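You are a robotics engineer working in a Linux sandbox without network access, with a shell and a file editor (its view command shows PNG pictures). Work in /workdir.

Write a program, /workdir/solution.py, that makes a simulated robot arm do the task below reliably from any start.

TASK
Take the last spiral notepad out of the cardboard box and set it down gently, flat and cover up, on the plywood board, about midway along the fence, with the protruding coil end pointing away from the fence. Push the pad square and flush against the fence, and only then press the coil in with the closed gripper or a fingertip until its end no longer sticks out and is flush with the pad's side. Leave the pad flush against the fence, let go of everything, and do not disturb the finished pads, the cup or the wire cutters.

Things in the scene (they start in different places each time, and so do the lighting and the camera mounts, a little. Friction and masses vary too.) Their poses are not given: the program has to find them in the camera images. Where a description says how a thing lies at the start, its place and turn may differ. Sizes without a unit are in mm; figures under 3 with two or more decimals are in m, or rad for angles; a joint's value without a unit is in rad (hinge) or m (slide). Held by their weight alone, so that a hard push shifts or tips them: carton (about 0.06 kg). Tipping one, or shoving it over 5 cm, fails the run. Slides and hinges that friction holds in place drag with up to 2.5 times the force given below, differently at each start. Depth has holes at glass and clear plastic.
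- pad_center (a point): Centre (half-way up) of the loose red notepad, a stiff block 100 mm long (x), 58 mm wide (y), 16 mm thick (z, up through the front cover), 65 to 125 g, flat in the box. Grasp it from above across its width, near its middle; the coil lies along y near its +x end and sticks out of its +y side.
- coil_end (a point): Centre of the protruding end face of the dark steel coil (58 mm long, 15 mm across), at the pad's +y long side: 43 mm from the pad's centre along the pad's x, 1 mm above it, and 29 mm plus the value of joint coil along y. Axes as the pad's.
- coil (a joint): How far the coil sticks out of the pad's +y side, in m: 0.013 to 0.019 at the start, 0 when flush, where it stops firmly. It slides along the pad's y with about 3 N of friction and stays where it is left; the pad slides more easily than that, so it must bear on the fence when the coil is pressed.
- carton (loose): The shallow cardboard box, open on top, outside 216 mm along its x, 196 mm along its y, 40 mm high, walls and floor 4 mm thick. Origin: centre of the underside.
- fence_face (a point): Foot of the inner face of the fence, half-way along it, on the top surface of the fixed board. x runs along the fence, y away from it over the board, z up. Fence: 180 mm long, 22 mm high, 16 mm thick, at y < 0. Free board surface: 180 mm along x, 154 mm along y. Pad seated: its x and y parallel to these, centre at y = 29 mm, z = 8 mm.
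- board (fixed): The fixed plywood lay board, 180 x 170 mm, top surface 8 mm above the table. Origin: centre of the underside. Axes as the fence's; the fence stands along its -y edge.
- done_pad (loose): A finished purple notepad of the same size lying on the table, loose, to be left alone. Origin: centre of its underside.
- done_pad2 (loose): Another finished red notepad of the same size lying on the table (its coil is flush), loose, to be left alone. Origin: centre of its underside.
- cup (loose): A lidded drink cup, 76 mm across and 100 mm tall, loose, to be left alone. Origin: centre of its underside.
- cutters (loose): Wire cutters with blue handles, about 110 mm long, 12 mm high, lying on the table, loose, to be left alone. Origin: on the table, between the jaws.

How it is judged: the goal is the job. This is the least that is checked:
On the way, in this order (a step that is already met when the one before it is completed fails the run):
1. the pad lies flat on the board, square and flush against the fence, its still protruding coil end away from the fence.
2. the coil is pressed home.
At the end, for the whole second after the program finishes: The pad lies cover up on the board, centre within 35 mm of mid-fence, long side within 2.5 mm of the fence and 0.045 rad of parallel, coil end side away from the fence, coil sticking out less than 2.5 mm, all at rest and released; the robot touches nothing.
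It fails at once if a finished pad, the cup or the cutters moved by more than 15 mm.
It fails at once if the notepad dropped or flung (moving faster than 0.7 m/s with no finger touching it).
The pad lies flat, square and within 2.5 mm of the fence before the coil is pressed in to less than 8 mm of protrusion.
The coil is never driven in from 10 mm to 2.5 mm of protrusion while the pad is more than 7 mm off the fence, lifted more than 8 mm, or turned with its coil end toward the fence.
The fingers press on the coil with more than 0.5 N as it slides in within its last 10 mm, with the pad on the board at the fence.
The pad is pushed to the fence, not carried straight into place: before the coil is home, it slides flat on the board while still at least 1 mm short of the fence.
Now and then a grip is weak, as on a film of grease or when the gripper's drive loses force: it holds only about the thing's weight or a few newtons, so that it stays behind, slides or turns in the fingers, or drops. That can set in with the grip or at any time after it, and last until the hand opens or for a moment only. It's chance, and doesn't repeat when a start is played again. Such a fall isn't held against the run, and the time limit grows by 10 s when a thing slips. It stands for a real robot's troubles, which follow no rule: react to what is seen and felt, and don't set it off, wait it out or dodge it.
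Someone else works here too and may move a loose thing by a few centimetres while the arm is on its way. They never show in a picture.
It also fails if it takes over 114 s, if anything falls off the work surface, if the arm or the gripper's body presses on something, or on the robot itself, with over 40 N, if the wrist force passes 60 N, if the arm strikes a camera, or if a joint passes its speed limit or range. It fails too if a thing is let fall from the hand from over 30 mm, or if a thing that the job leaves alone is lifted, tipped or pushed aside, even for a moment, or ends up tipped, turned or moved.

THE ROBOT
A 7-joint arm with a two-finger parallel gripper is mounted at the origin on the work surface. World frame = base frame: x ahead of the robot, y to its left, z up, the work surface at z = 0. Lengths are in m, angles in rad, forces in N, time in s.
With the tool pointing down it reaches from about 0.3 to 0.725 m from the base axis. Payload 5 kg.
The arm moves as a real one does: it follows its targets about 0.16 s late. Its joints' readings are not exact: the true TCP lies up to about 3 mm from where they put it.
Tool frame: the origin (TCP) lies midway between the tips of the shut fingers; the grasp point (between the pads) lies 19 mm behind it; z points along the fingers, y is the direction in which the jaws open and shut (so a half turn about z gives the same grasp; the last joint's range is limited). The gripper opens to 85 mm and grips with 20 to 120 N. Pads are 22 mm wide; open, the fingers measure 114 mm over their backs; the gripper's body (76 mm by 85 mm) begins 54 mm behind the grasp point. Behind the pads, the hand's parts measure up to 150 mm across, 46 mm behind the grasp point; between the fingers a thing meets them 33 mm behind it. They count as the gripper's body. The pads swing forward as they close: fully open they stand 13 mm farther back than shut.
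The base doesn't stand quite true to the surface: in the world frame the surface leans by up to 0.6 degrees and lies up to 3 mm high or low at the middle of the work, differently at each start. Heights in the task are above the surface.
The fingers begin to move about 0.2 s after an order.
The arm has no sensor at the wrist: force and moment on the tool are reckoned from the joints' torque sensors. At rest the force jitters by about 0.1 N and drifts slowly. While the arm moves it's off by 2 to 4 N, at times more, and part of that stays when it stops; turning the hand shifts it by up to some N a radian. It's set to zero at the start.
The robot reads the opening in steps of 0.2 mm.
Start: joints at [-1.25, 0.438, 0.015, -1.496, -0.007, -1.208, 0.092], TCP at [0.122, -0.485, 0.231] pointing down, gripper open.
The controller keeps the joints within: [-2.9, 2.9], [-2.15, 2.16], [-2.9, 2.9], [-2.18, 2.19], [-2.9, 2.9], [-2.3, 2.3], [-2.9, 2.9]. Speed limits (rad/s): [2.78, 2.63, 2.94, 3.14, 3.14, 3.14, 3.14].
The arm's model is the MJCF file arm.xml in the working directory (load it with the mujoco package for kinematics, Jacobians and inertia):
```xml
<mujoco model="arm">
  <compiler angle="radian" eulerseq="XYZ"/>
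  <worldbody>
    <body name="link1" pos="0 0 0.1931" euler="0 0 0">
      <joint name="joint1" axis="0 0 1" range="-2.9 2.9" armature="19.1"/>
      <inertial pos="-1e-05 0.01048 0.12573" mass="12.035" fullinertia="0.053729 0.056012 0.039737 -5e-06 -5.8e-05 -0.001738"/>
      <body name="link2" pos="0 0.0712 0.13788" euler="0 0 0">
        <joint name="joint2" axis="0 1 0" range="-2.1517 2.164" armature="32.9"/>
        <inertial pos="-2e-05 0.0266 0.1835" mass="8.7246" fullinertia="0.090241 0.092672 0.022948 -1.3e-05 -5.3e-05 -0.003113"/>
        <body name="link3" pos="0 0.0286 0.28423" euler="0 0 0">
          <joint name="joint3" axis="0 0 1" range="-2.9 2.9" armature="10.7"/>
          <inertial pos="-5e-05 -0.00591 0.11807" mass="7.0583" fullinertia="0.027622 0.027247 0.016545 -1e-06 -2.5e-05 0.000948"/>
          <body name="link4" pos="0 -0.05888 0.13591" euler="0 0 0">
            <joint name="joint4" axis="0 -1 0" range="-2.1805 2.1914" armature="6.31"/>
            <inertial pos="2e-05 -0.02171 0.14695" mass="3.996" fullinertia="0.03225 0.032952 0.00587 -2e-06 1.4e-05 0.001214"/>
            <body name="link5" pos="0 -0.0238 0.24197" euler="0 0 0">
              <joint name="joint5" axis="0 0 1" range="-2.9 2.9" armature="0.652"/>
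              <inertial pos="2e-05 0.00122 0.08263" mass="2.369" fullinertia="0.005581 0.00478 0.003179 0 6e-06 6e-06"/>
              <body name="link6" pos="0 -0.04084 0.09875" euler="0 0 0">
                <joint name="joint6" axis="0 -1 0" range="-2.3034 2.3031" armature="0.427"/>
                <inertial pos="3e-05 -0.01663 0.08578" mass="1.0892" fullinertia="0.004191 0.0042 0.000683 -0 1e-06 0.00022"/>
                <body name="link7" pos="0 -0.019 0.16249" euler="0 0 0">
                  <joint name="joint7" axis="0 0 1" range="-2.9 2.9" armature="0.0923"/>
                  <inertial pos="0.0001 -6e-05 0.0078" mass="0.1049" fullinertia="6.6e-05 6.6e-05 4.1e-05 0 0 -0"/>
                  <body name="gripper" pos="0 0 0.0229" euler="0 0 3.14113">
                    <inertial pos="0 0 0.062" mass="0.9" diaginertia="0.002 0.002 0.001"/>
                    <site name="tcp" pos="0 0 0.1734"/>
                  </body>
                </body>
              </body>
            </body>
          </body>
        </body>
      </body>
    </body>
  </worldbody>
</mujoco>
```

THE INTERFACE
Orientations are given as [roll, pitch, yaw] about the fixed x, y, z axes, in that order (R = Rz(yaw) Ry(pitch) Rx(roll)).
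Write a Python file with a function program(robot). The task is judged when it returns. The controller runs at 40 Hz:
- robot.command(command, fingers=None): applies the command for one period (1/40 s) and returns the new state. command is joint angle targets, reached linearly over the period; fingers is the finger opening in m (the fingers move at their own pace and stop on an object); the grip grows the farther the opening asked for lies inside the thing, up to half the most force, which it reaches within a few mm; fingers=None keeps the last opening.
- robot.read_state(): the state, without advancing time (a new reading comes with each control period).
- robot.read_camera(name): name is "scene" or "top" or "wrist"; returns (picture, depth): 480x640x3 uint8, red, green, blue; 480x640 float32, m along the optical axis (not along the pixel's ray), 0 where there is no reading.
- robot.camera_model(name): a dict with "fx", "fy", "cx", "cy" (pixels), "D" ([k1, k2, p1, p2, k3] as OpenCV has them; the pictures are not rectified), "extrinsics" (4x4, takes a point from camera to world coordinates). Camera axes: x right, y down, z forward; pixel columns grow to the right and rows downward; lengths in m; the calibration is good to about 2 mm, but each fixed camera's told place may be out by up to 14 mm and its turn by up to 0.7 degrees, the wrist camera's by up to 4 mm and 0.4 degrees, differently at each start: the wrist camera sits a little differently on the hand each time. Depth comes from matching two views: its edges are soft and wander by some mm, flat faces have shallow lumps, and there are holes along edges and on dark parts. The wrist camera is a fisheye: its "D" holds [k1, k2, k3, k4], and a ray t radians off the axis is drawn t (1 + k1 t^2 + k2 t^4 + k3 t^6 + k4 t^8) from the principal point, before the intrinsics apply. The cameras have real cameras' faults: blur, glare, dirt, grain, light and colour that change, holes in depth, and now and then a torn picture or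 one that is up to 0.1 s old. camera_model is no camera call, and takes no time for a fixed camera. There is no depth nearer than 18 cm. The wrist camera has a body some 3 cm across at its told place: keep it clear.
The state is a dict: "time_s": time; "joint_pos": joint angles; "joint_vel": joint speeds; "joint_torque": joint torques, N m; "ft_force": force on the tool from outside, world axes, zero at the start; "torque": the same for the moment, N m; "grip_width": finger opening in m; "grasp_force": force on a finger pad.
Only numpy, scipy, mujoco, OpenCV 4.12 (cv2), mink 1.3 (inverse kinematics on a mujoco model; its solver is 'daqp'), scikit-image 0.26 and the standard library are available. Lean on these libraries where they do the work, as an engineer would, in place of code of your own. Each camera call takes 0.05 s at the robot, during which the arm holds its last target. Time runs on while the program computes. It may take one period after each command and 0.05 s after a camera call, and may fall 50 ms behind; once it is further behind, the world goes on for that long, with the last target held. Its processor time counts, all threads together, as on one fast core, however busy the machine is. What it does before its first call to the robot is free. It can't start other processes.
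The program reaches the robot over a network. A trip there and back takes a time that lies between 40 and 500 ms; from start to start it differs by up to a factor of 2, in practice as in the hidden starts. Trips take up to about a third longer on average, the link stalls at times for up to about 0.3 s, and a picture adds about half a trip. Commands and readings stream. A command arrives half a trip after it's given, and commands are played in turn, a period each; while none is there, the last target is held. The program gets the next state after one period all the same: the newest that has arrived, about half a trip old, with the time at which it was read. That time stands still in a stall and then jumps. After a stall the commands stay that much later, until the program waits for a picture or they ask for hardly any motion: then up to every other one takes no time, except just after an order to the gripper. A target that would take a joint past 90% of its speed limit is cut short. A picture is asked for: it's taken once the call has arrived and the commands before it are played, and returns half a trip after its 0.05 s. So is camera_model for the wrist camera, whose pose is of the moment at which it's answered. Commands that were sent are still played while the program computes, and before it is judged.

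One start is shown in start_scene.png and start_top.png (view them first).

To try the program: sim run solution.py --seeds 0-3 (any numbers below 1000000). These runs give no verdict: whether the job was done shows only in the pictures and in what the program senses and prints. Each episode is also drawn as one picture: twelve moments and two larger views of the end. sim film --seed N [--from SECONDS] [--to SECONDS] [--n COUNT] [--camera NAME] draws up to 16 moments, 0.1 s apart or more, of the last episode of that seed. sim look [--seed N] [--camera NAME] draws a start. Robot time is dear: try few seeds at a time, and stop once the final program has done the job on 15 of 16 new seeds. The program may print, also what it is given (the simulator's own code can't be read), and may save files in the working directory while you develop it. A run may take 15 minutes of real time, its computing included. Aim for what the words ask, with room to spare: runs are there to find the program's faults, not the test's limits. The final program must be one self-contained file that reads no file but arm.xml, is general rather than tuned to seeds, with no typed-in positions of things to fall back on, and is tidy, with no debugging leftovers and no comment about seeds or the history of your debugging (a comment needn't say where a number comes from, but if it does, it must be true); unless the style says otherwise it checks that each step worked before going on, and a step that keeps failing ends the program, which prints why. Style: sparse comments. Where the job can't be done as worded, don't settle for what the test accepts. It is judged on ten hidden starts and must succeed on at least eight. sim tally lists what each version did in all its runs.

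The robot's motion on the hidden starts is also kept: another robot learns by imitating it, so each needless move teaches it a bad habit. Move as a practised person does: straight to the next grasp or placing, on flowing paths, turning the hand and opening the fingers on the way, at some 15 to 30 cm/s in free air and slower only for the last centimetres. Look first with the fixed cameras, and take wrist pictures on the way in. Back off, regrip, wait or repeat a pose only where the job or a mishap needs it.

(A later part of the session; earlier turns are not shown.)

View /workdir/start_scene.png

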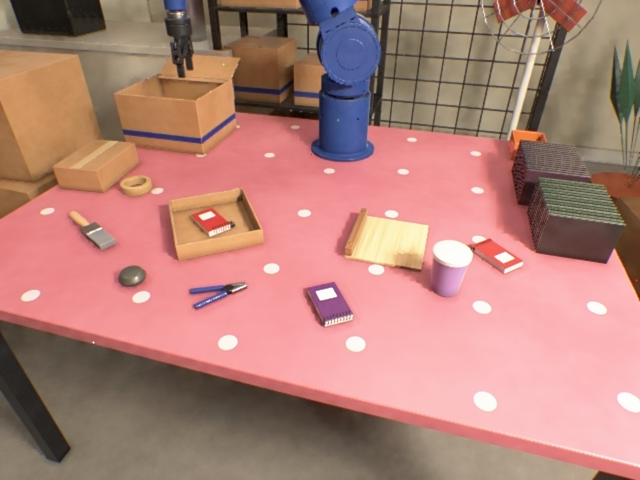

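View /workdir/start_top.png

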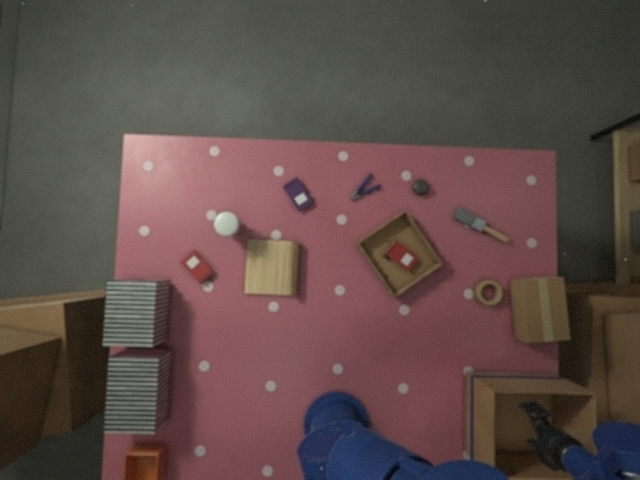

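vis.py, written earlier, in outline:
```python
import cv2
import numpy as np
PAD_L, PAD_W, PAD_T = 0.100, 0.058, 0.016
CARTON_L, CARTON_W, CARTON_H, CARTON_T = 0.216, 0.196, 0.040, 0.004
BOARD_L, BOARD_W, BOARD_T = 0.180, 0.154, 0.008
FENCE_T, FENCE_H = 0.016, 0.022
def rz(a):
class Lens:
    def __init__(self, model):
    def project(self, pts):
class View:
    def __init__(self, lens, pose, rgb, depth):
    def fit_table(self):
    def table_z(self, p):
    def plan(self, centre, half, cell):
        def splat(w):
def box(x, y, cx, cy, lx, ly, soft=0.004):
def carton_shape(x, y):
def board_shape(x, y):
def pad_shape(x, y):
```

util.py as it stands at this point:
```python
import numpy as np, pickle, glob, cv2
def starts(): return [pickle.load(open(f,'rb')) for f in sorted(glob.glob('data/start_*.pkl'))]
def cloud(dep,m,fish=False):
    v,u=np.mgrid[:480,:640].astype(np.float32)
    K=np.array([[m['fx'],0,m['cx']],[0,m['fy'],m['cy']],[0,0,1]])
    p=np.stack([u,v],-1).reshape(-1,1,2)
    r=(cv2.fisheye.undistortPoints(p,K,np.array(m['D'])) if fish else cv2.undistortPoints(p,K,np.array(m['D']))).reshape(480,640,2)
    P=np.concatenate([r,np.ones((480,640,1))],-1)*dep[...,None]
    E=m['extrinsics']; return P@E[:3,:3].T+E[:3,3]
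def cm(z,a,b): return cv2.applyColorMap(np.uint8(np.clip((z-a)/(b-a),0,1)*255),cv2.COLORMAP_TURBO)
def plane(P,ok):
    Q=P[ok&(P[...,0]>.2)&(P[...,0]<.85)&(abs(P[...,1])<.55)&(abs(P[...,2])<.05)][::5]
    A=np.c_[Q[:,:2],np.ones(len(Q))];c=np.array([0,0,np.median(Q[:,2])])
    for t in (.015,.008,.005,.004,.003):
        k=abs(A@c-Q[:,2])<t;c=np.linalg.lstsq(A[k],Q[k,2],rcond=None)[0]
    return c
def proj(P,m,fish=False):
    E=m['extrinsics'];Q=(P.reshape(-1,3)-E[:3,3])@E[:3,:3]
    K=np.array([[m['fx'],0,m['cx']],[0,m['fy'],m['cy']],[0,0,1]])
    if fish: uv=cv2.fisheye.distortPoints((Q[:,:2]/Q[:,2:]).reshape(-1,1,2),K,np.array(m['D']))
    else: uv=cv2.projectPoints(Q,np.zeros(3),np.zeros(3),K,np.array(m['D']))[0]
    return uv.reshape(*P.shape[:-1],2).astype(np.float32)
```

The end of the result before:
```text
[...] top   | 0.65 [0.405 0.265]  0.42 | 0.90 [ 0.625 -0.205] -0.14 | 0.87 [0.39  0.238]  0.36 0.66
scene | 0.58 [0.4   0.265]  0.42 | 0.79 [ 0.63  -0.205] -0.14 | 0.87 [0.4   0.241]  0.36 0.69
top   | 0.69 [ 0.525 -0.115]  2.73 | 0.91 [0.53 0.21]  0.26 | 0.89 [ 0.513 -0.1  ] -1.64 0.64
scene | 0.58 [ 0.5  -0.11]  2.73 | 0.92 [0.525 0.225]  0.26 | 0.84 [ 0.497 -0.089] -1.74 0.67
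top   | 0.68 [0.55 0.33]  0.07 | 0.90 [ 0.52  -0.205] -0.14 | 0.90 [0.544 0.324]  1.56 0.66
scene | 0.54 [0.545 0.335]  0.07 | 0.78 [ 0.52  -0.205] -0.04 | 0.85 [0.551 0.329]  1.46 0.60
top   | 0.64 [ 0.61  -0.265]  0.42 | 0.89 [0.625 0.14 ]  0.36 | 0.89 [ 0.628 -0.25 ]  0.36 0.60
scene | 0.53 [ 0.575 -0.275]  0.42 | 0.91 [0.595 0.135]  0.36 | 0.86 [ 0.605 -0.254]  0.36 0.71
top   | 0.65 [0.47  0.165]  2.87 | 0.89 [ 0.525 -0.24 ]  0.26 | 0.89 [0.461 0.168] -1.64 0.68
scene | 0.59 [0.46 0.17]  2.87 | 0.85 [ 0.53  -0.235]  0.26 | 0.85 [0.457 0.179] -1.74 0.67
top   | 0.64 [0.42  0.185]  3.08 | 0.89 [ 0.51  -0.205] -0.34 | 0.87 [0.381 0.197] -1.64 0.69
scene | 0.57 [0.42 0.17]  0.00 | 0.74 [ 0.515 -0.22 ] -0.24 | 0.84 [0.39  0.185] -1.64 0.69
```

```bash
cd /workdir; cat > t2.py <<'E'
import mink,mujoco,numpy as np,time
from vis import rz
np.set_printoptions(precision=3,suppress=True)
M=mujoco.MjModel.from_xml_path('arm.xml');C=mink.Configuration(M)
ft=mink.FrameTask('tcp','site',1,.3);pt=mink.PostureTask(M,[0,0,.03,0,0,0,0])
for r in (.35,.5,.7):
  for q3 in (0,.3,.6):
    C.update(np.array([0,.438,0,-1.5,0,-1.2,0]))
    ft.set_target(mink.SE3.from_rotation_and_translation(mink.SO3.from_matrix(np.diag([1.,-1,-1])),np.array([r,0,.01])))
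    pt.set_target(np.array([0,0,q3,0,0,0,0]))
    t=time.process_time()
    for i in range(50): C.integrate_inplace(mink.solve_ik(C,[ft,pt],1,'daqp',1e-6,limits=[])*.5,1)
    print(r,q3,C.q,(time.process_time()-t)/50)
E
python t2.py
```

```text
0.35 0 [ 0.122  0.562 -0.    -2.209 -0.    -0.37   0.123] 0.00016747302000000186
0.35 0.3 [-0.13   0.492  0.3   -2.354 -0.428 -0.343  0.543] 0.00019193908000000092
0.35 0.6 [-0.391  0.464  0.6   -2.472 -0.761 -0.375  0.883] 0.00031385900000000075
0.5 0 [ 0.086  0.755  0.    -1.722 -0.    -0.665  0.086] 0.00018100360000000037
0.5 0.3 [-0.13   0.688  0.3   -1.85  -0.315 -0.65   0.359] 0.00017017620000000288
0.5 0.6 [-0.358  0.666  0.6   -1.967 -0.583 -0.686  0.608] 0.0002053642
0.7 0 [ 0.061  1.156  0.    -0.812 -0.    -1.174  0.062] 0.000223497100000003
0.7 0.3 [-0.064  1.081  0.3   -0.942 -0.289 -1.153  0.201] 0.00018104714000000133
0.7 0.6 [-0.216  1.046  0.6   -1.074 -0.559 -1.172  0.353] 0.0001834136200000014
```

```bash
cd /workdir; cat > mot.py <<'E'
import mink, mujoco
from scipy.spatial.transform import Rotation
DT = 1 / 40
DOWN = np.diag([1.0, -1.0, -1.0])
def wrap(a):
    return (a + np.pi) % (2 * np.pi) - np.pi
def ease(s):
    s = np.clip(s, 0, 1)
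    return s ** 3 * (10 - 15 * s + 6 * s * s)
class Arm:
    def __init__(self, robot):
        self.robot = robot
        self.model = mujoco.MjModel.from_xml_path("arm.xml")
        self.config = mink.Configuration(self.model)
        self.tool = mink.FrameTask("tcp", "site", 1.0, 0.3)
        self.elbow = mink.PostureTask(self.model, [0, 0, 0.1, 0, 0, 0, 0])
    def start(self):
        self.state = self.robot.read_state()
        self.q = self.state["joint_pos"].copy()
        T = self.fk(self.q)
        self.pose = np.r_[T[:3, 3], np.arctan2(T[1, 0], T[0, 0]), 0, 0, self.q[2]]
    def fk(self, q):
        self.config.update(q)
        return self.config.get_transform_frame_to_world("tcp", "site").as_matrix()
    def ik(self, pose, q, steps=2):
        R = Rotation.from_rotvec([pose[4], pose[5], 0]).as_matrix() @ rz(pose[3]) @ DOWN
        self.tool.set_target(mink.SE3.from_rotation_and_translation(mink.SO3.from_matrix(R), pose[:3]))
        self.elbow.set_target(np.eye(7)[2] * pose[6])
        self.config.update(q)
        for _ in range(steps):
            self.config.integrate_inplace(mink.solve_ik(self.config, [self.tool, self.elbow], 1, "daqp", 1e-6, limits=[]), 1)
        return self.config.q
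    def step(self, pose, fingers=None):
        self.pose = pose.copy()
        self.q = self.ik(pose, self.q)
        self.state = self.robot.command(self.q, fingers)
    def go(self, goal, T, fingers=None):
        a = self.pose.copy(); n=int(T/DT)
        for i in range(1, n+1): self.step(a + (goal-a)*ease(i/n), fingers)
    def hold(self,T,fingers=None):
        for i in range(int(T/DT)): self.step(self.pose,fingers)
E
cat > rec.py <<'E'

import pickle, time as _time
class Rec:
    def __init__(s, r): s.r=r; s.log=[]; s.pics=[]; s.models={}
    def command(s,q,fingers=None):
        st=s.r.command(q,fingers); s.log.append((np.array(q),fingers,st)); return st
    def read_state(s): return s.r.read_state()
    def camera_model(s,n):
        m=s.r.camera_model(n); s.models[n]=(m,s.r.read_state()); return m
    def read_camera(s,n):
        a=s.r.read_camera(n); s.pics.append((n,a[0],a[1],s.r.read_state(),len(s.log))); return a
_program=program
def program(robot):
    r=Rec(robot)
    try: _program(r)
    finally:
        f='data/run_%d.pkl'%_time.time_ns()
        pickle.dump(dict(log=r.log,pics=r.pics,models=r.models),open(f,'wb')); print(f)
E
cat > p1.py <<'E'
def program(robot):
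    np.set_printoptions(precision=4,suppress=True)
    A=Arm(robot);A.start()
    m=robot.camera_model('top');mw=robot.camera_model('wrist');LW=Lens(mw)
    X=np.linalg.inv(A.fk(A.q))@mw['extrinsics']
    V=View(Lens(m),m['extrinsics'],*robot.read_camera('top'))
    o,H,R=V.plan((.52,0),(.38,.6),.005);H=np.clip(H,0,.04)
    c=match(H,o,.005,carton_shape,.14,np.arange(0,np.pi,.07))
    b=match(np.minimum(H,.03),o,.005,board_shape,.125,np.arange(-np.pi,np.pi,.1))
    o,H,R=V.plan(c[1],(.15,.15),.003)
    p=match(R*np.clip(H/.01,0,1),o,.003,pad_shape,.06,np.arange(-np.pi,np.pi,.1))
    k=0 if abs(p[2])<2 else np.pi
    g=np.r_[p[1],.2,wrap(p[2]+k),0,0,0]
    A.go(g,3);g[2]=.085;A.go(g,1);A.hold(.2)
    im=robot.read_camera('wrist')
    V=View(LW,A.fk(robot.read_state()['joint_pos'])@X,*im)
    o,H,R=V.plan(p[1],(.1,.1),.0015)
    p2=match(R*np.clip(H/.01,0,1),o,.0015,pad_shape,.06,p[2]+np.arange(-.2,.2,.02));print(p,p2,V.table)
    g[:2]=p2[1];g[3]=wrap(p2[2]+k);g[2]=.05;A.go(g,.6,.078)
    g[2]=V.table_z(g)+.005;A.go(g,1);z0=g[2]
    A.hold(1,.054);print(A.state)
    g[2]=.085;A.go(g,.8)
    g=np.r_[b[1]+(rz(b[2])@[0,-.01,0])[:2],.085,b[2]+k,0,0,0]
    if abs(g[3])>2.7: g[3]=np.sign(wrap(g[3]))*2.4
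    A.go(g,2.5);A.hold(.2)
    im=robot.read_camera('wrist')
    V=View(LW,A.fk(robot.read_state()['joint_pos'])@X,*im);print(V.table)
    g[2]=V.table_z(g)+.009+.006;A.go(g,1);A.hold(.3);f0=A.state['ft_force'][2]
    for i in range(150):
        g[2]-=.003*DT;A.step(g)
        if A.state['ft_force'][2]-f0>8:break
    print(g[2]-V.table_z(g));A.hold(.6)
    A.hold(.8,.072);g[2]+=.07;A.go(g,.8);A.hold(.2);robot.read_camera('wrist');A.hold(1.2,0);robot.read_camera('wrist')
    g[:3]+=rz(b[2])@[0,.065,-.05];A.go(g,1);robot.read_camera('wrist')
    f0=A.state['ft_force'][2]
    for i in range(400):
        g[2]-=.003*DT;A.step(g)
        if A.state['ft_force'][2]-f0>8:break
    print(g[2]-V.table_z(g));A.hold(.6);g[2]+=.01;A.go(g,.5)
E
cat vis.py mot.py p1.py rec.py > dev.py; sim run dev.py --seeds 0-1
```

```text
seed 0: ran (32.45 s, 0.32 s of it while the program computed)
  peaks (forces smoothed over 0.04 s; joint_speed as a share of its limit): {'wrist_N': 52.74, 'joint_speed': 0.52}
  printed:
    (0.888117790222168, array([0.472, 0.19 ]), np.float64(-0.741592653589791)) (0.9419578313827515, array([0.462 , 0.1875]), np.float64(-0.7415926535897911)) [-0.0097  0.0146  0.0098]
    {'time_s': 8.2167, 'joint_pos': array([ 0.472 ,  0.7465, -0.0005, -1.7253,  0.0008, -0.6689,  1.2134]), 'joint_vel': array([ 0.0009, -0.0003, -0.0005,  0.0006, -0.0001,  0.0004,  0.0007]), 'joint_torque': array([ 12.1945, -32.0426, -23.9227,   2.2509,  -4.119 ,   6.1414,
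             0.9729]), 'ft_force': array([-14.2256,   3.1566,  50.4859]), 'torque': array([0.6095, 2.6379, 0.1374]), 'grasp_force': 54.224971532821655, 'grip_width': 0.056252}
    [-0.0052  0.0144  0.0076]
    0.01110000000000005
    0.0032714668385762525
    data/run_1799215724576473491.pkl
seed 1: ran (32.44 s, 0.24 s of it while the program computed)
  peaks (forces smoothed over 0.04 s; joint_speed as a share of its limit): {'wrist_N': 47.03, 'joint_speed': 0.26}
  printed:
    (0.8986231684684753, array([ 0.556, -0.167]), np.float64(-0.14159265358979045)) (0.9498076438903809, array([ 0.564 , -0.1815]), np.float64(-0.16159265358979055)) [-0.0191 -0.0071  0.0138]
    {'time_s': 8.2, 'joint_pos': array([-0.2392,  0.9087, -0.0001, -1.3663,  0.0007, -0.8654, -0.0778]), 'joint_vel': array([-0.0001, -0.0003,  0.0005,  0.0001,  0.0003,  0.0002,  0.0001]), 'joint_torque': array([-18.0161, -39.1175, -23.2916,   2.3891,  -3.8514,   4.7899,
             0.2526]), 'ft_force': array([-1.3331, 10.064 , 47.2243]), 'torque': array([0.9201, 0.6669, 0.5792]), 'grasp_force': 58.82523536682129, 'grip_width': 0.056088}
    [-0.0091  0.0021  0.0055]
    0.010949999999999979
    0.0046644880181625535
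    data/run_1799215725039412679.pkl
seed 0 drawn, picture: /workdir/pics/film_14_0.png
seed 1 drawn, picture: /workdir/pics/film_14_1.png
2 run
```

```bash
cd /workdir; cat >> util.py <<'E'
import mujoco
_M=mujoco.MjModel.from_xml_path('arm.xml');_D=mujoco.MjData(_M)
def fk(q):
    _D.qpos[:]=q;mujoco.mj_kinematics(_M,_D);T=np.eye(4);T[:3,:3]=_D.site_xmat[0].reshape(3,3);T[:3,3]=_D.site_xpos[0];return T
def runs(): return sorted(glob.glob('data/run_*.pkl'))
def load(i): return pickle.load(open(runs()[i] if isinstance(i,int) else i,'rb'))
np.set_printoptions(precision=4,suppress=True,linewidth=200)
def show(d,a,b,st=1):
    for i,(q,f,s) in list(enumerate(d['log']))[a:b:st]:
        print(i,'%.2f'%s['time_s'],(fk(q)[:3,3]*1e3).round(1),(fk(s['joint_pos'])[:3,3]*1e3).round(1),s['ft_force'].round(1),f,'%.1f %.1f'%(s['grip_width']*1e3,s['grasp_force']))
E
python -c "
from util import *
d=load(0);show(d,150,330,4);show(d,330,1200,12)
R=[]
for k in (0,1):
  d=load(k);R.append([p[1][...,::-1] for p in d['pics'][1:]])
cv2.imwrite('m.png',np.vstack([np.hstack(R[0][:3]),np.hstack(R[1][:3]),np.hstack([R[0][3],R[0][4],R[1][4]])]))
"
```

View /workdir/m.png

```text
150 4.67 [472.  190.   94.1] [473.9 190.7 181.1] [-6.   0.5 -0.9] None 85.4 0.0
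154 4.77 [472.  190.   86.8] [473.1 190.3 163.3] [-5.9 -0.3 -0.3] None 85.4 0.0
158 4.88 [472. 190.  85.] [472.9 190.2 141.2] [-5.7  0.5 -0.9] None 85.4 0.0
162 4.97 [472. 190.  85.] [472.3 190.  120.9] [-6.1 -0.5 -1.7] None 85.4 0.0
166 5.08 [472. 190.  85.] [471.5 189.6 103.6] [-5.7 -1.4 -0.3] None 85.4 0.0
170 5.70 [471.8 190.   84.4] [472.3 190.   85.4] [-5.6 -0.4 -0.8] 0.078 85.4 0.0
174 5.82 [470.3 189.6  79.1] [472.1 190.1  85.3] [-5.5  0.1 -0.9] 0.078 85.4 0.0
178 5.92 [467.4 188.9  68.9] [472.1 190.2  85.3] [-5.2 -0.1 -0.9] 0.078 85.4 0.0
182 6.02 [464.3 188.1  58.1] [472.  190.2  85.2] [-5.4  0.  -0.9] 0.078 85.4 0.0
186 6.10 [462.4 187.6  51.4] [472.1 190.3  85.1] [-5.4  0.6 -1.2] 0.078 85.4 0.0
190 6.21 [462.  187.5  50. ] [472.  190.8  82.9] [-4.3 -0.8 -0.5] 0.078 78.6 0.0
194 6.33 [462.  187.5  49.7] [469.3 190.1  73.8] [-5.3  0.7  0.1] None 78.1 0.0
198 6.41 [462.  187.5  47.9] [465.8 188.9  64.5] [-5.5 -0.8 -0.3] None 78.1 0.0
202 6.52 [462.  187.5  44. ] [461.9 187.4  54.1] [-5.6 -0.3 -1.1] None 78.1 0.0
206 6.61 [462.  187.5  38.3] [460.7 187.1  50. ] [-5.7  0.  -1.1] None 78.1 0.0
210 6.72 [462.  187.5  31.5] [461.7 187.6  49.4] [-5.1  0.9 -0.7] None 78.1 0.0
214 6.80 [462.  187.5  24.8] [462.3 188.   49.3] [-6.5  0.7 -0.7] None 78.1 0.0
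218 6.92 [462.  187.5  19.1] [462.8 188.2  47.4] [-6.1  0.7  0.3] None 78.1 0.0
222 7.00 [462.  187.5  15.2] [462.7 188.2  43.8] [-6.2  0.1 -1. ] None 78.1 0.0
226 7.11 [462.  187.5  13.4] [462.3 187.9  36.8] [-6.1  0.5 -0.1] None 78.1 0.0
230 7.22 [462.  187.5  13.1] [461.7 187.7  29. ] [-5.1  0.9 -0.8] None 78.1 0.0
234 7.33 [462.  187.5  13.1] [461.4 187.5  22. ] [-5.4 -1.3 -1.2] 0.054 78.1 0.0
238 7.42 [462.  187.5  13.1] [461.3 187.4  17.5] [-5.6 -1.  -1. ] 0.054 78.1 0.0
242 7.50 [462.  187.5  13.1] [461.3 187.5  14.8] [-4.2 -0.2 -0.5] 0.054 78.1 0.0
246 7.62 [462.  187.5  13.1] [461.6 187.6  13.3] [-4.1  0.6 -0.6] 0.054 78.1 0.0
250 7.72 [462.  187.5  13.1] [461.9 187.7  13.3] [-3.8  0.9 -1. ] 0.054 77.4 0.0
254 7.82 [462.  187.5  13.1] [462.  187.8  13.3] [-3.9  0.9 -0.9] 0.054 64.1 0.0
258 7.92 [462.  187.5  13.1] [462.2 187.7  13.5] [-18.2  10.   50.7] 0.054 56.3 54.3
262 8.03 [462.  187.5  13.1] [462.2 187.8  13.5] [-14.3   3.1  50.4] 0.054 56.3 54.2
266 8.12 [462.  187.5  13.1] [462.2 187.8  13.5] [-14.2   3.3  50.4] 0.054 56.3 54.2
270 8.22 [462.  187.5  13.1] [462.2 187.8  13.5] [-14.2   3.2  50.5] 0.054 56.3 54.2
274 8.32 [462.  187.5  14.2] [462.2 187.8  13.5] [-14.1   3.4  50.4] None 56.3 54.2
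278 8.42 [462.  187.5  20.5] [462.2 187.8  13.5] [-14.1   3.3  50.4] None 56.3 54.2
282 8.52 [462.  187.5  32.9] [462.2 187.8  13.5] [-14.3   3.1  50.3] None 56.3 54.2
286 8.62 [462.  187.5  49. ] [462.2 187.8  13.5] [-14.3   3.   50.5] None 56.3 54.2
290 8.71 [462.  187.5  65.2] [462.2 187.8  13.5] [-14.1   3.1  50.4] None 56.3 54.2
294 8.82 [462.  187.5  77.6] [461.9 187.7  14.1] [-4.7  1.4 -2.7] None 55.8 63.6
298 8.92 [462.  187.5  83.8] [458.3 185.8  19.5] [-5.6 -0.6 -2.2] None 55.6 63.5
302 9.02 [462.  187.5  85. ] [456.4 184.9  33. ] [-7.3 -0.7 -3.1] None 55.6 63.5
306 9.11 [462.  187.3  85. ] [458.8 186.1  49.5] [-5.2 -0.6 -2.3] None 55.6 63.5
310 9.20 [462.3 186.3  85. ] [460.4 186.9  64.1] [-5.2 -0.7 -0.6] None 55.6 63.5
314 9.32 [462.9 183.7  85. ] [461.2 187.3  77.1] [-5.3  0.6 -0.5] None 55.6 63.5
318 9.42 [464.1 179.   85. ] [461.9 187.7  82.5] [-5.7 -0.7 -2.3] None 55.6 63.5
322 9.45 [465.7 172.   85. ] [461.8 187.7  83.1] [-6.1 -0.3 -2. ] None 55.6 63.5
326 9.62 [468.  162.6  85. ] [461.  187.2  83.5] [-5.5 -1.  -2.2] None 55.6 63.5
330 9.72 [470.9 150.7  85. ] [461.  186.7  83.5] [-5.8 -1.4 -2.3] None 55.6 63.5
342 10.01 [482.5 102.6  85. ] [467.6 173.8  86.3] [-7.2 -0.3 -2.4] None 55.6 63.5
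354 10.32 [496.7  43.8  85. ] [475.7 137.8  86.8] [-7.1 -0.9 -1.1] None 55.6 63.5
366 10.61 [510.4 -12.8  85. ] [487.   86.6  86.9] [-6.9 -1.6 -1.1] None 55.6 63.5
378 10.92 [520.6 -54.9  85. ] [503.6  25.7  90.6] [-8.9 -2.4 -2.4] None 55.6 63.5
390 11.22 [525.7 -76.   85. ] [515.9 -27.7  90.1] [-10.8  -4.6  -2.8] None 55.6 63.5
402 11.51 [526.6 -79.9  85. ] [524.3 -63.2  90.1] [-10.2  -4.8  -1.8] None 55.6 63.5
414 12.29 [526.6 -79.9  84.4] [526.6 -80.   85.3] [-10.   -5.6  -2. ] None 55.6 63.5
426 12.60 [526.6 -79.9  64. ] [526.5 -80.2  85.1] [-9.5 -5.4 -1.7] None 55.6 63.5
438 12.88 [526.6 -79.9  29.5] [526.6 -80.3  81.3] [-10.6  -6.3  -0.7] None 55.6 63.5
450 13.21 [526.6 -79.9  18.7] [526.2 -80.2  45.7] [-10.2  -6.6  -2.1] None 55.6 63.5
462 13.50 [526.6 -79.9  18.7] [525.7 -80.1  21.1] [-11.1  -4.9  -1.2] None 55.6 63.5
474 13.80 [526.6 -79.9  17.8] [526.8 -80.3  19.2] [-10.   -6.3  -1.7] None 55.6 63.5
486 14.11 [526.6 -79.9  16.9] [527.  -80.3  19.1] [-10.4  -5.7  -1.2] None 55.6 63.5
498 14.40 [526.6 -79.9  16. ] [526.4 -80.2  17.2] [-10.5  -6.2  -1.3] None 55.6 63.5
510 14.70 [526.6 -79.9  15.1] [526.5 -80.2  16.6] [-10.8  -6.4  -0.5] None 55.6 63.6
522 14.99 [526.6 -79.9  14.8] [526.6 -80.2  16.4] [-14.3  -4.2  21.8] None 55.6 66.1
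534 15.28 [526.6 -79.9  14.8] [526.6 -80.3  16.3] [-17.2  -3.1  34.5] None 55.6 67.5
546 15.60 [526.6 -79.9  14.8] [526.6 -80.3  16.3] [-17.6  -3.3  34.7] 0.072 55.6 67.5
558 15.88 [526.6 -79.9  14.8] [527.2 -80.3  16. ] [-9.8 -5.6  0.7] 0.072 60.4 0.0
570 16.19 [526.6 -79.9  15. ] [526.5 -80.2  14.6] [-10.3  -4.8  -0.5] None 72.0 0.0
582 16.49 [526.6 -79.9  41.7] [526.5 -80.2  14.6] [-10.6  -5.   -0.4] None 72.0 0.0
594 16.80 [526.6 -79.9  81.4] [525.6 -80.2  14.9] [-9.7 -5.4 -1.5] None 72.0 0.0
606 17.08 [526.6 -79.9  84.8] [524.1 -80.1  51.3] [-10.9  -5.5   0.8] None 72.0 0.0
618 17.89 [526.6 -79.9  84.8] [526.2 -80.2  84.4] [-11.5  -6.8  -2.2] 0 72.0 0.0
630 18.19 [526.6 -79.9  84.8] [526.3 -80.2  84.5] [-11.4  -7.2  -1.8] 0 65.1 0.0
642 18.49 [526.6 -79.9  84.8] [526.5 -78.9  84.2] [-10.5  -7.6  -1.1] 0 20.0 0.0
654 18.81 [526.6 -79.9  84.8] [527.  -79.   85.1] [-11.   -6.6  -1.4] 0 0.0 0.0
666 19.60 [525.2 -71.4  78.3] [526.9 -79.   85.1] [-10.9  -6.6  -1.5] None 0.0 0.0
678 19.91 [520.  -38.9  52.9] [527.  -79.   85.1] [-10.9  -6.7  -1.4] None 0.0 0.0
690 20.20 [516.5 -16.7  35.6] [525.2 -58.1  71.6] [-10.2  -5.7  -0.6] None 0.0 0.0
702 21.00 [516.3 -15.7  34.3] [516.6 -15.1  35. ] [-10.5  -5.5   0. ] None 0.0 0.0
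714 21.30 [516.3 -15.7  33.4] [516.7 -15.1  35. ] [-10.6  -5.2  -0. ] None 0.0 0.0
726 21.60 [516.3 -15.7  32.5] [516.2 -15.1  33.5] [-9.8 -5.2 -1.2] None 0.0 0.0
738 21.90 [516.3 -15.7  31.6] [516.4 -14.5  32.9] [-9.8 -4.9 -0.7] None 0.0 0.0
750 22.19 [516.3 -15.7  30.7] [516.2 -15.4  32.1] [-9.9 -5.2 -0.9] None 0.0 0.0
762 22.50 [516.3 -15.7  29.8] [516.2 -15.7  31.2] [-10.   -4.7  -0.7] None 0.0 0.0
774 22.80 [516.3 -15.7  28.9] [516.3 -15.9  30.4] [-9.7 -4.8 -1.1] None 0.0 0.0
786 23.09 [516.3 -15.7  28. ] [516.3 -15.9  29.5] [-9.8 -6.1 -0.3] None 0.0 0.0
798 23.40 [516.3 -15.7  27.1] [516.3 -15.9  28.6] [-10.4  -5.5  -0.6] None 0.0 0.0
810 23.70 [516.3 -15.7  26.2] [516.3 -15.9  27.7] [-10.6  -6.3  -0. ] None 0.0 0.0
822 23.99 [516.3 -15.7  25.3] [516.3 -15.9  26.8] [-10.5  -6.   -1.3] None 0.0 0.0
834 24.30 [516.3 -15.7  24.4] [516.3 -15.9  25.9] [-9.7 -6.6 -1.2] None 0.0 0.0
846 24.60 [516.3 -15.7  23.5] [516.3 -15.9  25.5] [-9.8 -6.3 -0.4] None 0.0 0.0
858 24.90 [516.3 -15.7  22.6] [516.3 -16.   24.7] [-10.9  -6.1  -0.4] None 0.0 0.0
870 25.19 [516.3 -15.7  21.7] [516.3 -15.9  23.8] [-10.4  -5.8  -1.2] None 0.0 0.0
882 25.49 [516.3 -15.7  20.8] [516.3 -16.   22.9] [-10.2  -5.8  -0.3] None 0.0 0.0
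894 25.79 [516.3 -15.7  19.9] [516.3 -16.3  22. ] [-10.5  -6.    0.7] None 0.0 0.0
906 26.10 [516.3 -15.7  19. ] [516.3 -16.2  21.1] [-10.3  -6.1   1.2] None 0.0 0.0
918 26.40 [516.3 -15.7  18.1] [516.4 -15.5  20. ] [-11.2  -6.7  -0.4] None 0.0 0.0
930 26.68 [516.3 -15.7  17.2] [516.4 -15.5  19.2] [-11.4  -6.9  -0.7] None 0.0 0.0
942 26.92 [516.3 -15.7  16.3] [516.4 -15.5  18.5] [-11.1  -7.4  -0.8] None 0.0 0.0
954 27.30 [516.3 -15.7  15.4] [516.4 -15.5  17.3] [-9.9 -6.4 -1.3] None 0.0 0.0
966 27.61 [516.3 -15.7  14.5] [516.3 -15.3  16.4] [-10.3  -5.8  -0.3] None 0.0 0.0
978 27.90 [516.3 -15.7  13.6] [516.4 -15.2  15.5] [-11.   -5.6  -0.3] None 0.0 0.0
990 28.20 [516.3 -15.7  12.7] [516.4 -15.3  14.6] [-11.1  -5.7  -0.8] None 0.0 0.0
1002 28.42 [516.3 -15.7  11.8] [516.4 -15.2  13.9] [-10.7  -5.5  -0. ] None 0.0 0.0
1014 28.79 [516.3 -15.7  10.9] [516.3 -15.3  12.8] [-9.8 -4.9 -0.3] None 0.0 0.0
1026 29.09 [516.3 -15.7  10. ] [516.3 -15.3  11.9] [-10.2  -5.5  -0.3] None 0.0 0.0
1038 29.38 [516.3 -15.7   9.1] [516.2 -16.4  11.3] [-10.3  -6.   -0.9] None 0.0 0.0
1050 29.68 [516.3 -15.7   8.2] [516.2 -15.8  10.3] [-10.2  -5.7  -1.2] None 0.0 0.0
1062 29.99 [516.3 -15.7   8. ] [516.2 -15.7  10.1] [-11.5  -4.   12. ] None 0.0 6.5
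1074 30.15 [516.3 -15.7   8. ] [516.3 -15.8  10.1] [-16.4  -3.   32.2] None 0.0 16.5
1086 30.59 [516.3 -15.7  13. ] [516.3 -15.8  10. ] [-16.7  -1.7  43.7] None 0.0 22.3
```

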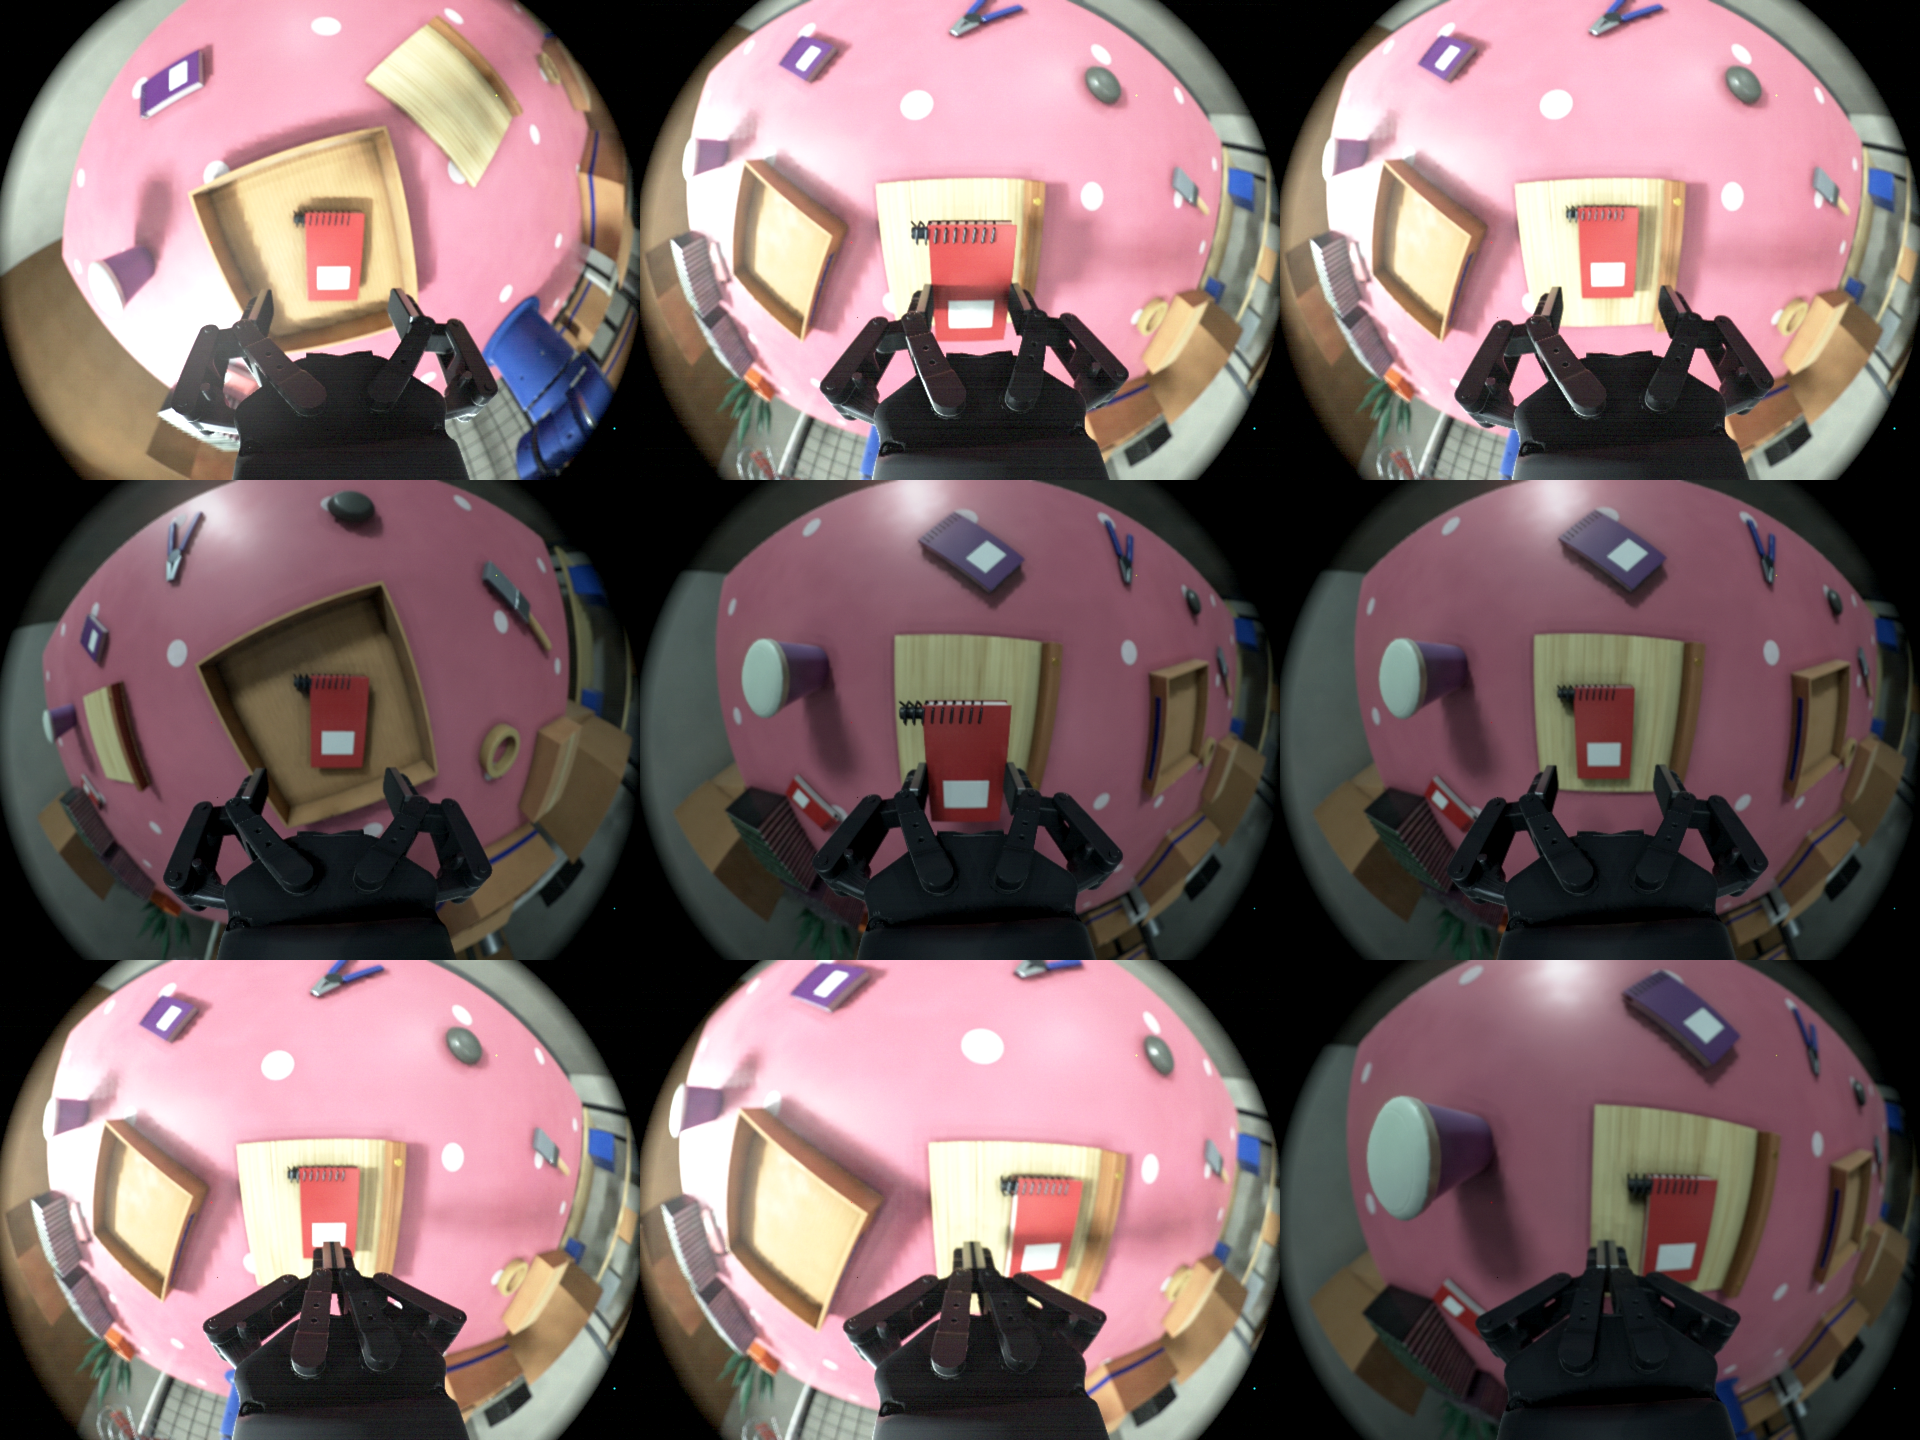

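```bash
cd /workdir; cat >> util.py <<'E'
def wviews(d):
    m,s=d['models']['wrist'];X=np.linalg.inv(fk(s['joint_pos']))@m['extrinsics']
    for n,im,dep,st,i in d['pics']:
        if n=='wrist':
            mm=dict(m);T=fk(st['joint_pos']);mm['extrinsics']=T@X
            yield im,dep,mm,T,st
E
python -c "
from util import *
rows=[]
for k in (0,1):
  d=load(k);r=[];r2=[]
  for im,dep,m,T,st in list(wviews(d))[:3]:
    P=cloud(dep,m,True);f=im.astype(float)
    pink=(f[...,2]>f[...,1]*1.05)&(f[...,0]>f[...,1]*1.1)&(dep>0)&(np.linalg.norm(P[...,:2]-T[:2,3],axis=-1)<.3)
    c=plane(P,pink);print(c,c@[*T[:2,3],1])
    h=P[...,2]-P[...,:2]@c[:2]-c[2];x=cm(h,-.005,.03);x[dep==0]=0;r.append(x)
    r2.append(cv2.resize(im[170:350,210:450,::-1],(640,480),interpolation=cv2.INTER_CUBIC))
  rows+=[np.hstack(r),np.hstack(r2)]
cv2.imwrite('m.png',np.vstack(rows))
show(load(1),250,275,2)
"
```

View /workdir/m.png

```text
[ 0.0052  0.0126 -0.    ] 0.004815595146968837
[-0.0014  0.011   0.005 ] 0.0033630200176910413
[-0.0032  0.011   0.0064] 0.0037787747772483915
[-0.0073  0.0009  0.0052] 0.0009258068215799147
[-0.009   0.0022  0.0054] 0.0006484570346417667
[-0.0096  0.0019  0.0062] 0.0010255192878740734
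250 7.70 [ 564.  -181.5    9.3] [ 564.2 -181.4    9.6] [2.6 6.8 0.4] 0.054 78.1 0.0
252 7.74 [ 564.  -181.5    9.3] [ 564.3 -181.4    9.6] [2.8 6.8 0.5] 0.054 76.6 0.0
254 7.78 [ 564.  -181.5    9.3] [ 564.3 -181.4    9.6] [2.6 6.7 0.6] 0.054 71.2 0.0
256 7.85 [ 564.  -181.5    9.3] [ 564.3 -181.4    9.6] [2.6 7.  1. ] 0.054 61.7 0.3
258 7.90 [ 564.  -181.5    9.3] [ 564.5 -181.5    9.9] [-1.4  8.6 30.5] 0.054 56.1 58.5
260 7.96 [ 564.  -181.5    9.3] [ 564.5 -181.5    9.9] [-1.4 10.1 46.8] 0.054 56.1 58.8
262 8.00 [ 564.  -181.5    9.3] [ 564.4 -181.5    9.8] [-1.4 10.2 47.4] 0.054 56.1 58.8
264 8.06 [ 564.  -181.5    9.3] [ 564.4 -181.5    9.9] [-1.6 10.  47.4] 0.054 56.1 58.8
266 8.09 [ 564.  -181.5    9.3] [ 564.4 -181.5    9.8] [-1.5  9.9 47.4] 0.054 56.1 58.8
268 8.12 [ 564.  -181.5    9.3] [ 564.4 -181.5    9.8] [-1.3 10.  47.3] 0.054 56.1 58.8
270 8.20 [ 564.  -181.5    9.3] [ 564.5 -181.5    9.9] [-1.3 10.1 47.2] 0.054 56.1 58.8
272 8.26 [ 564.  -181.5    9.5] [ 564.4 -181.5    9.8] [-1.4  9.9 47.3] None 56.1 58.8
274 8.29 [ 564.  -181.5   10.5] [ 564.4 -181.5    9.8] [-1.5 10.1 47.4] None 56.1 58.8
```

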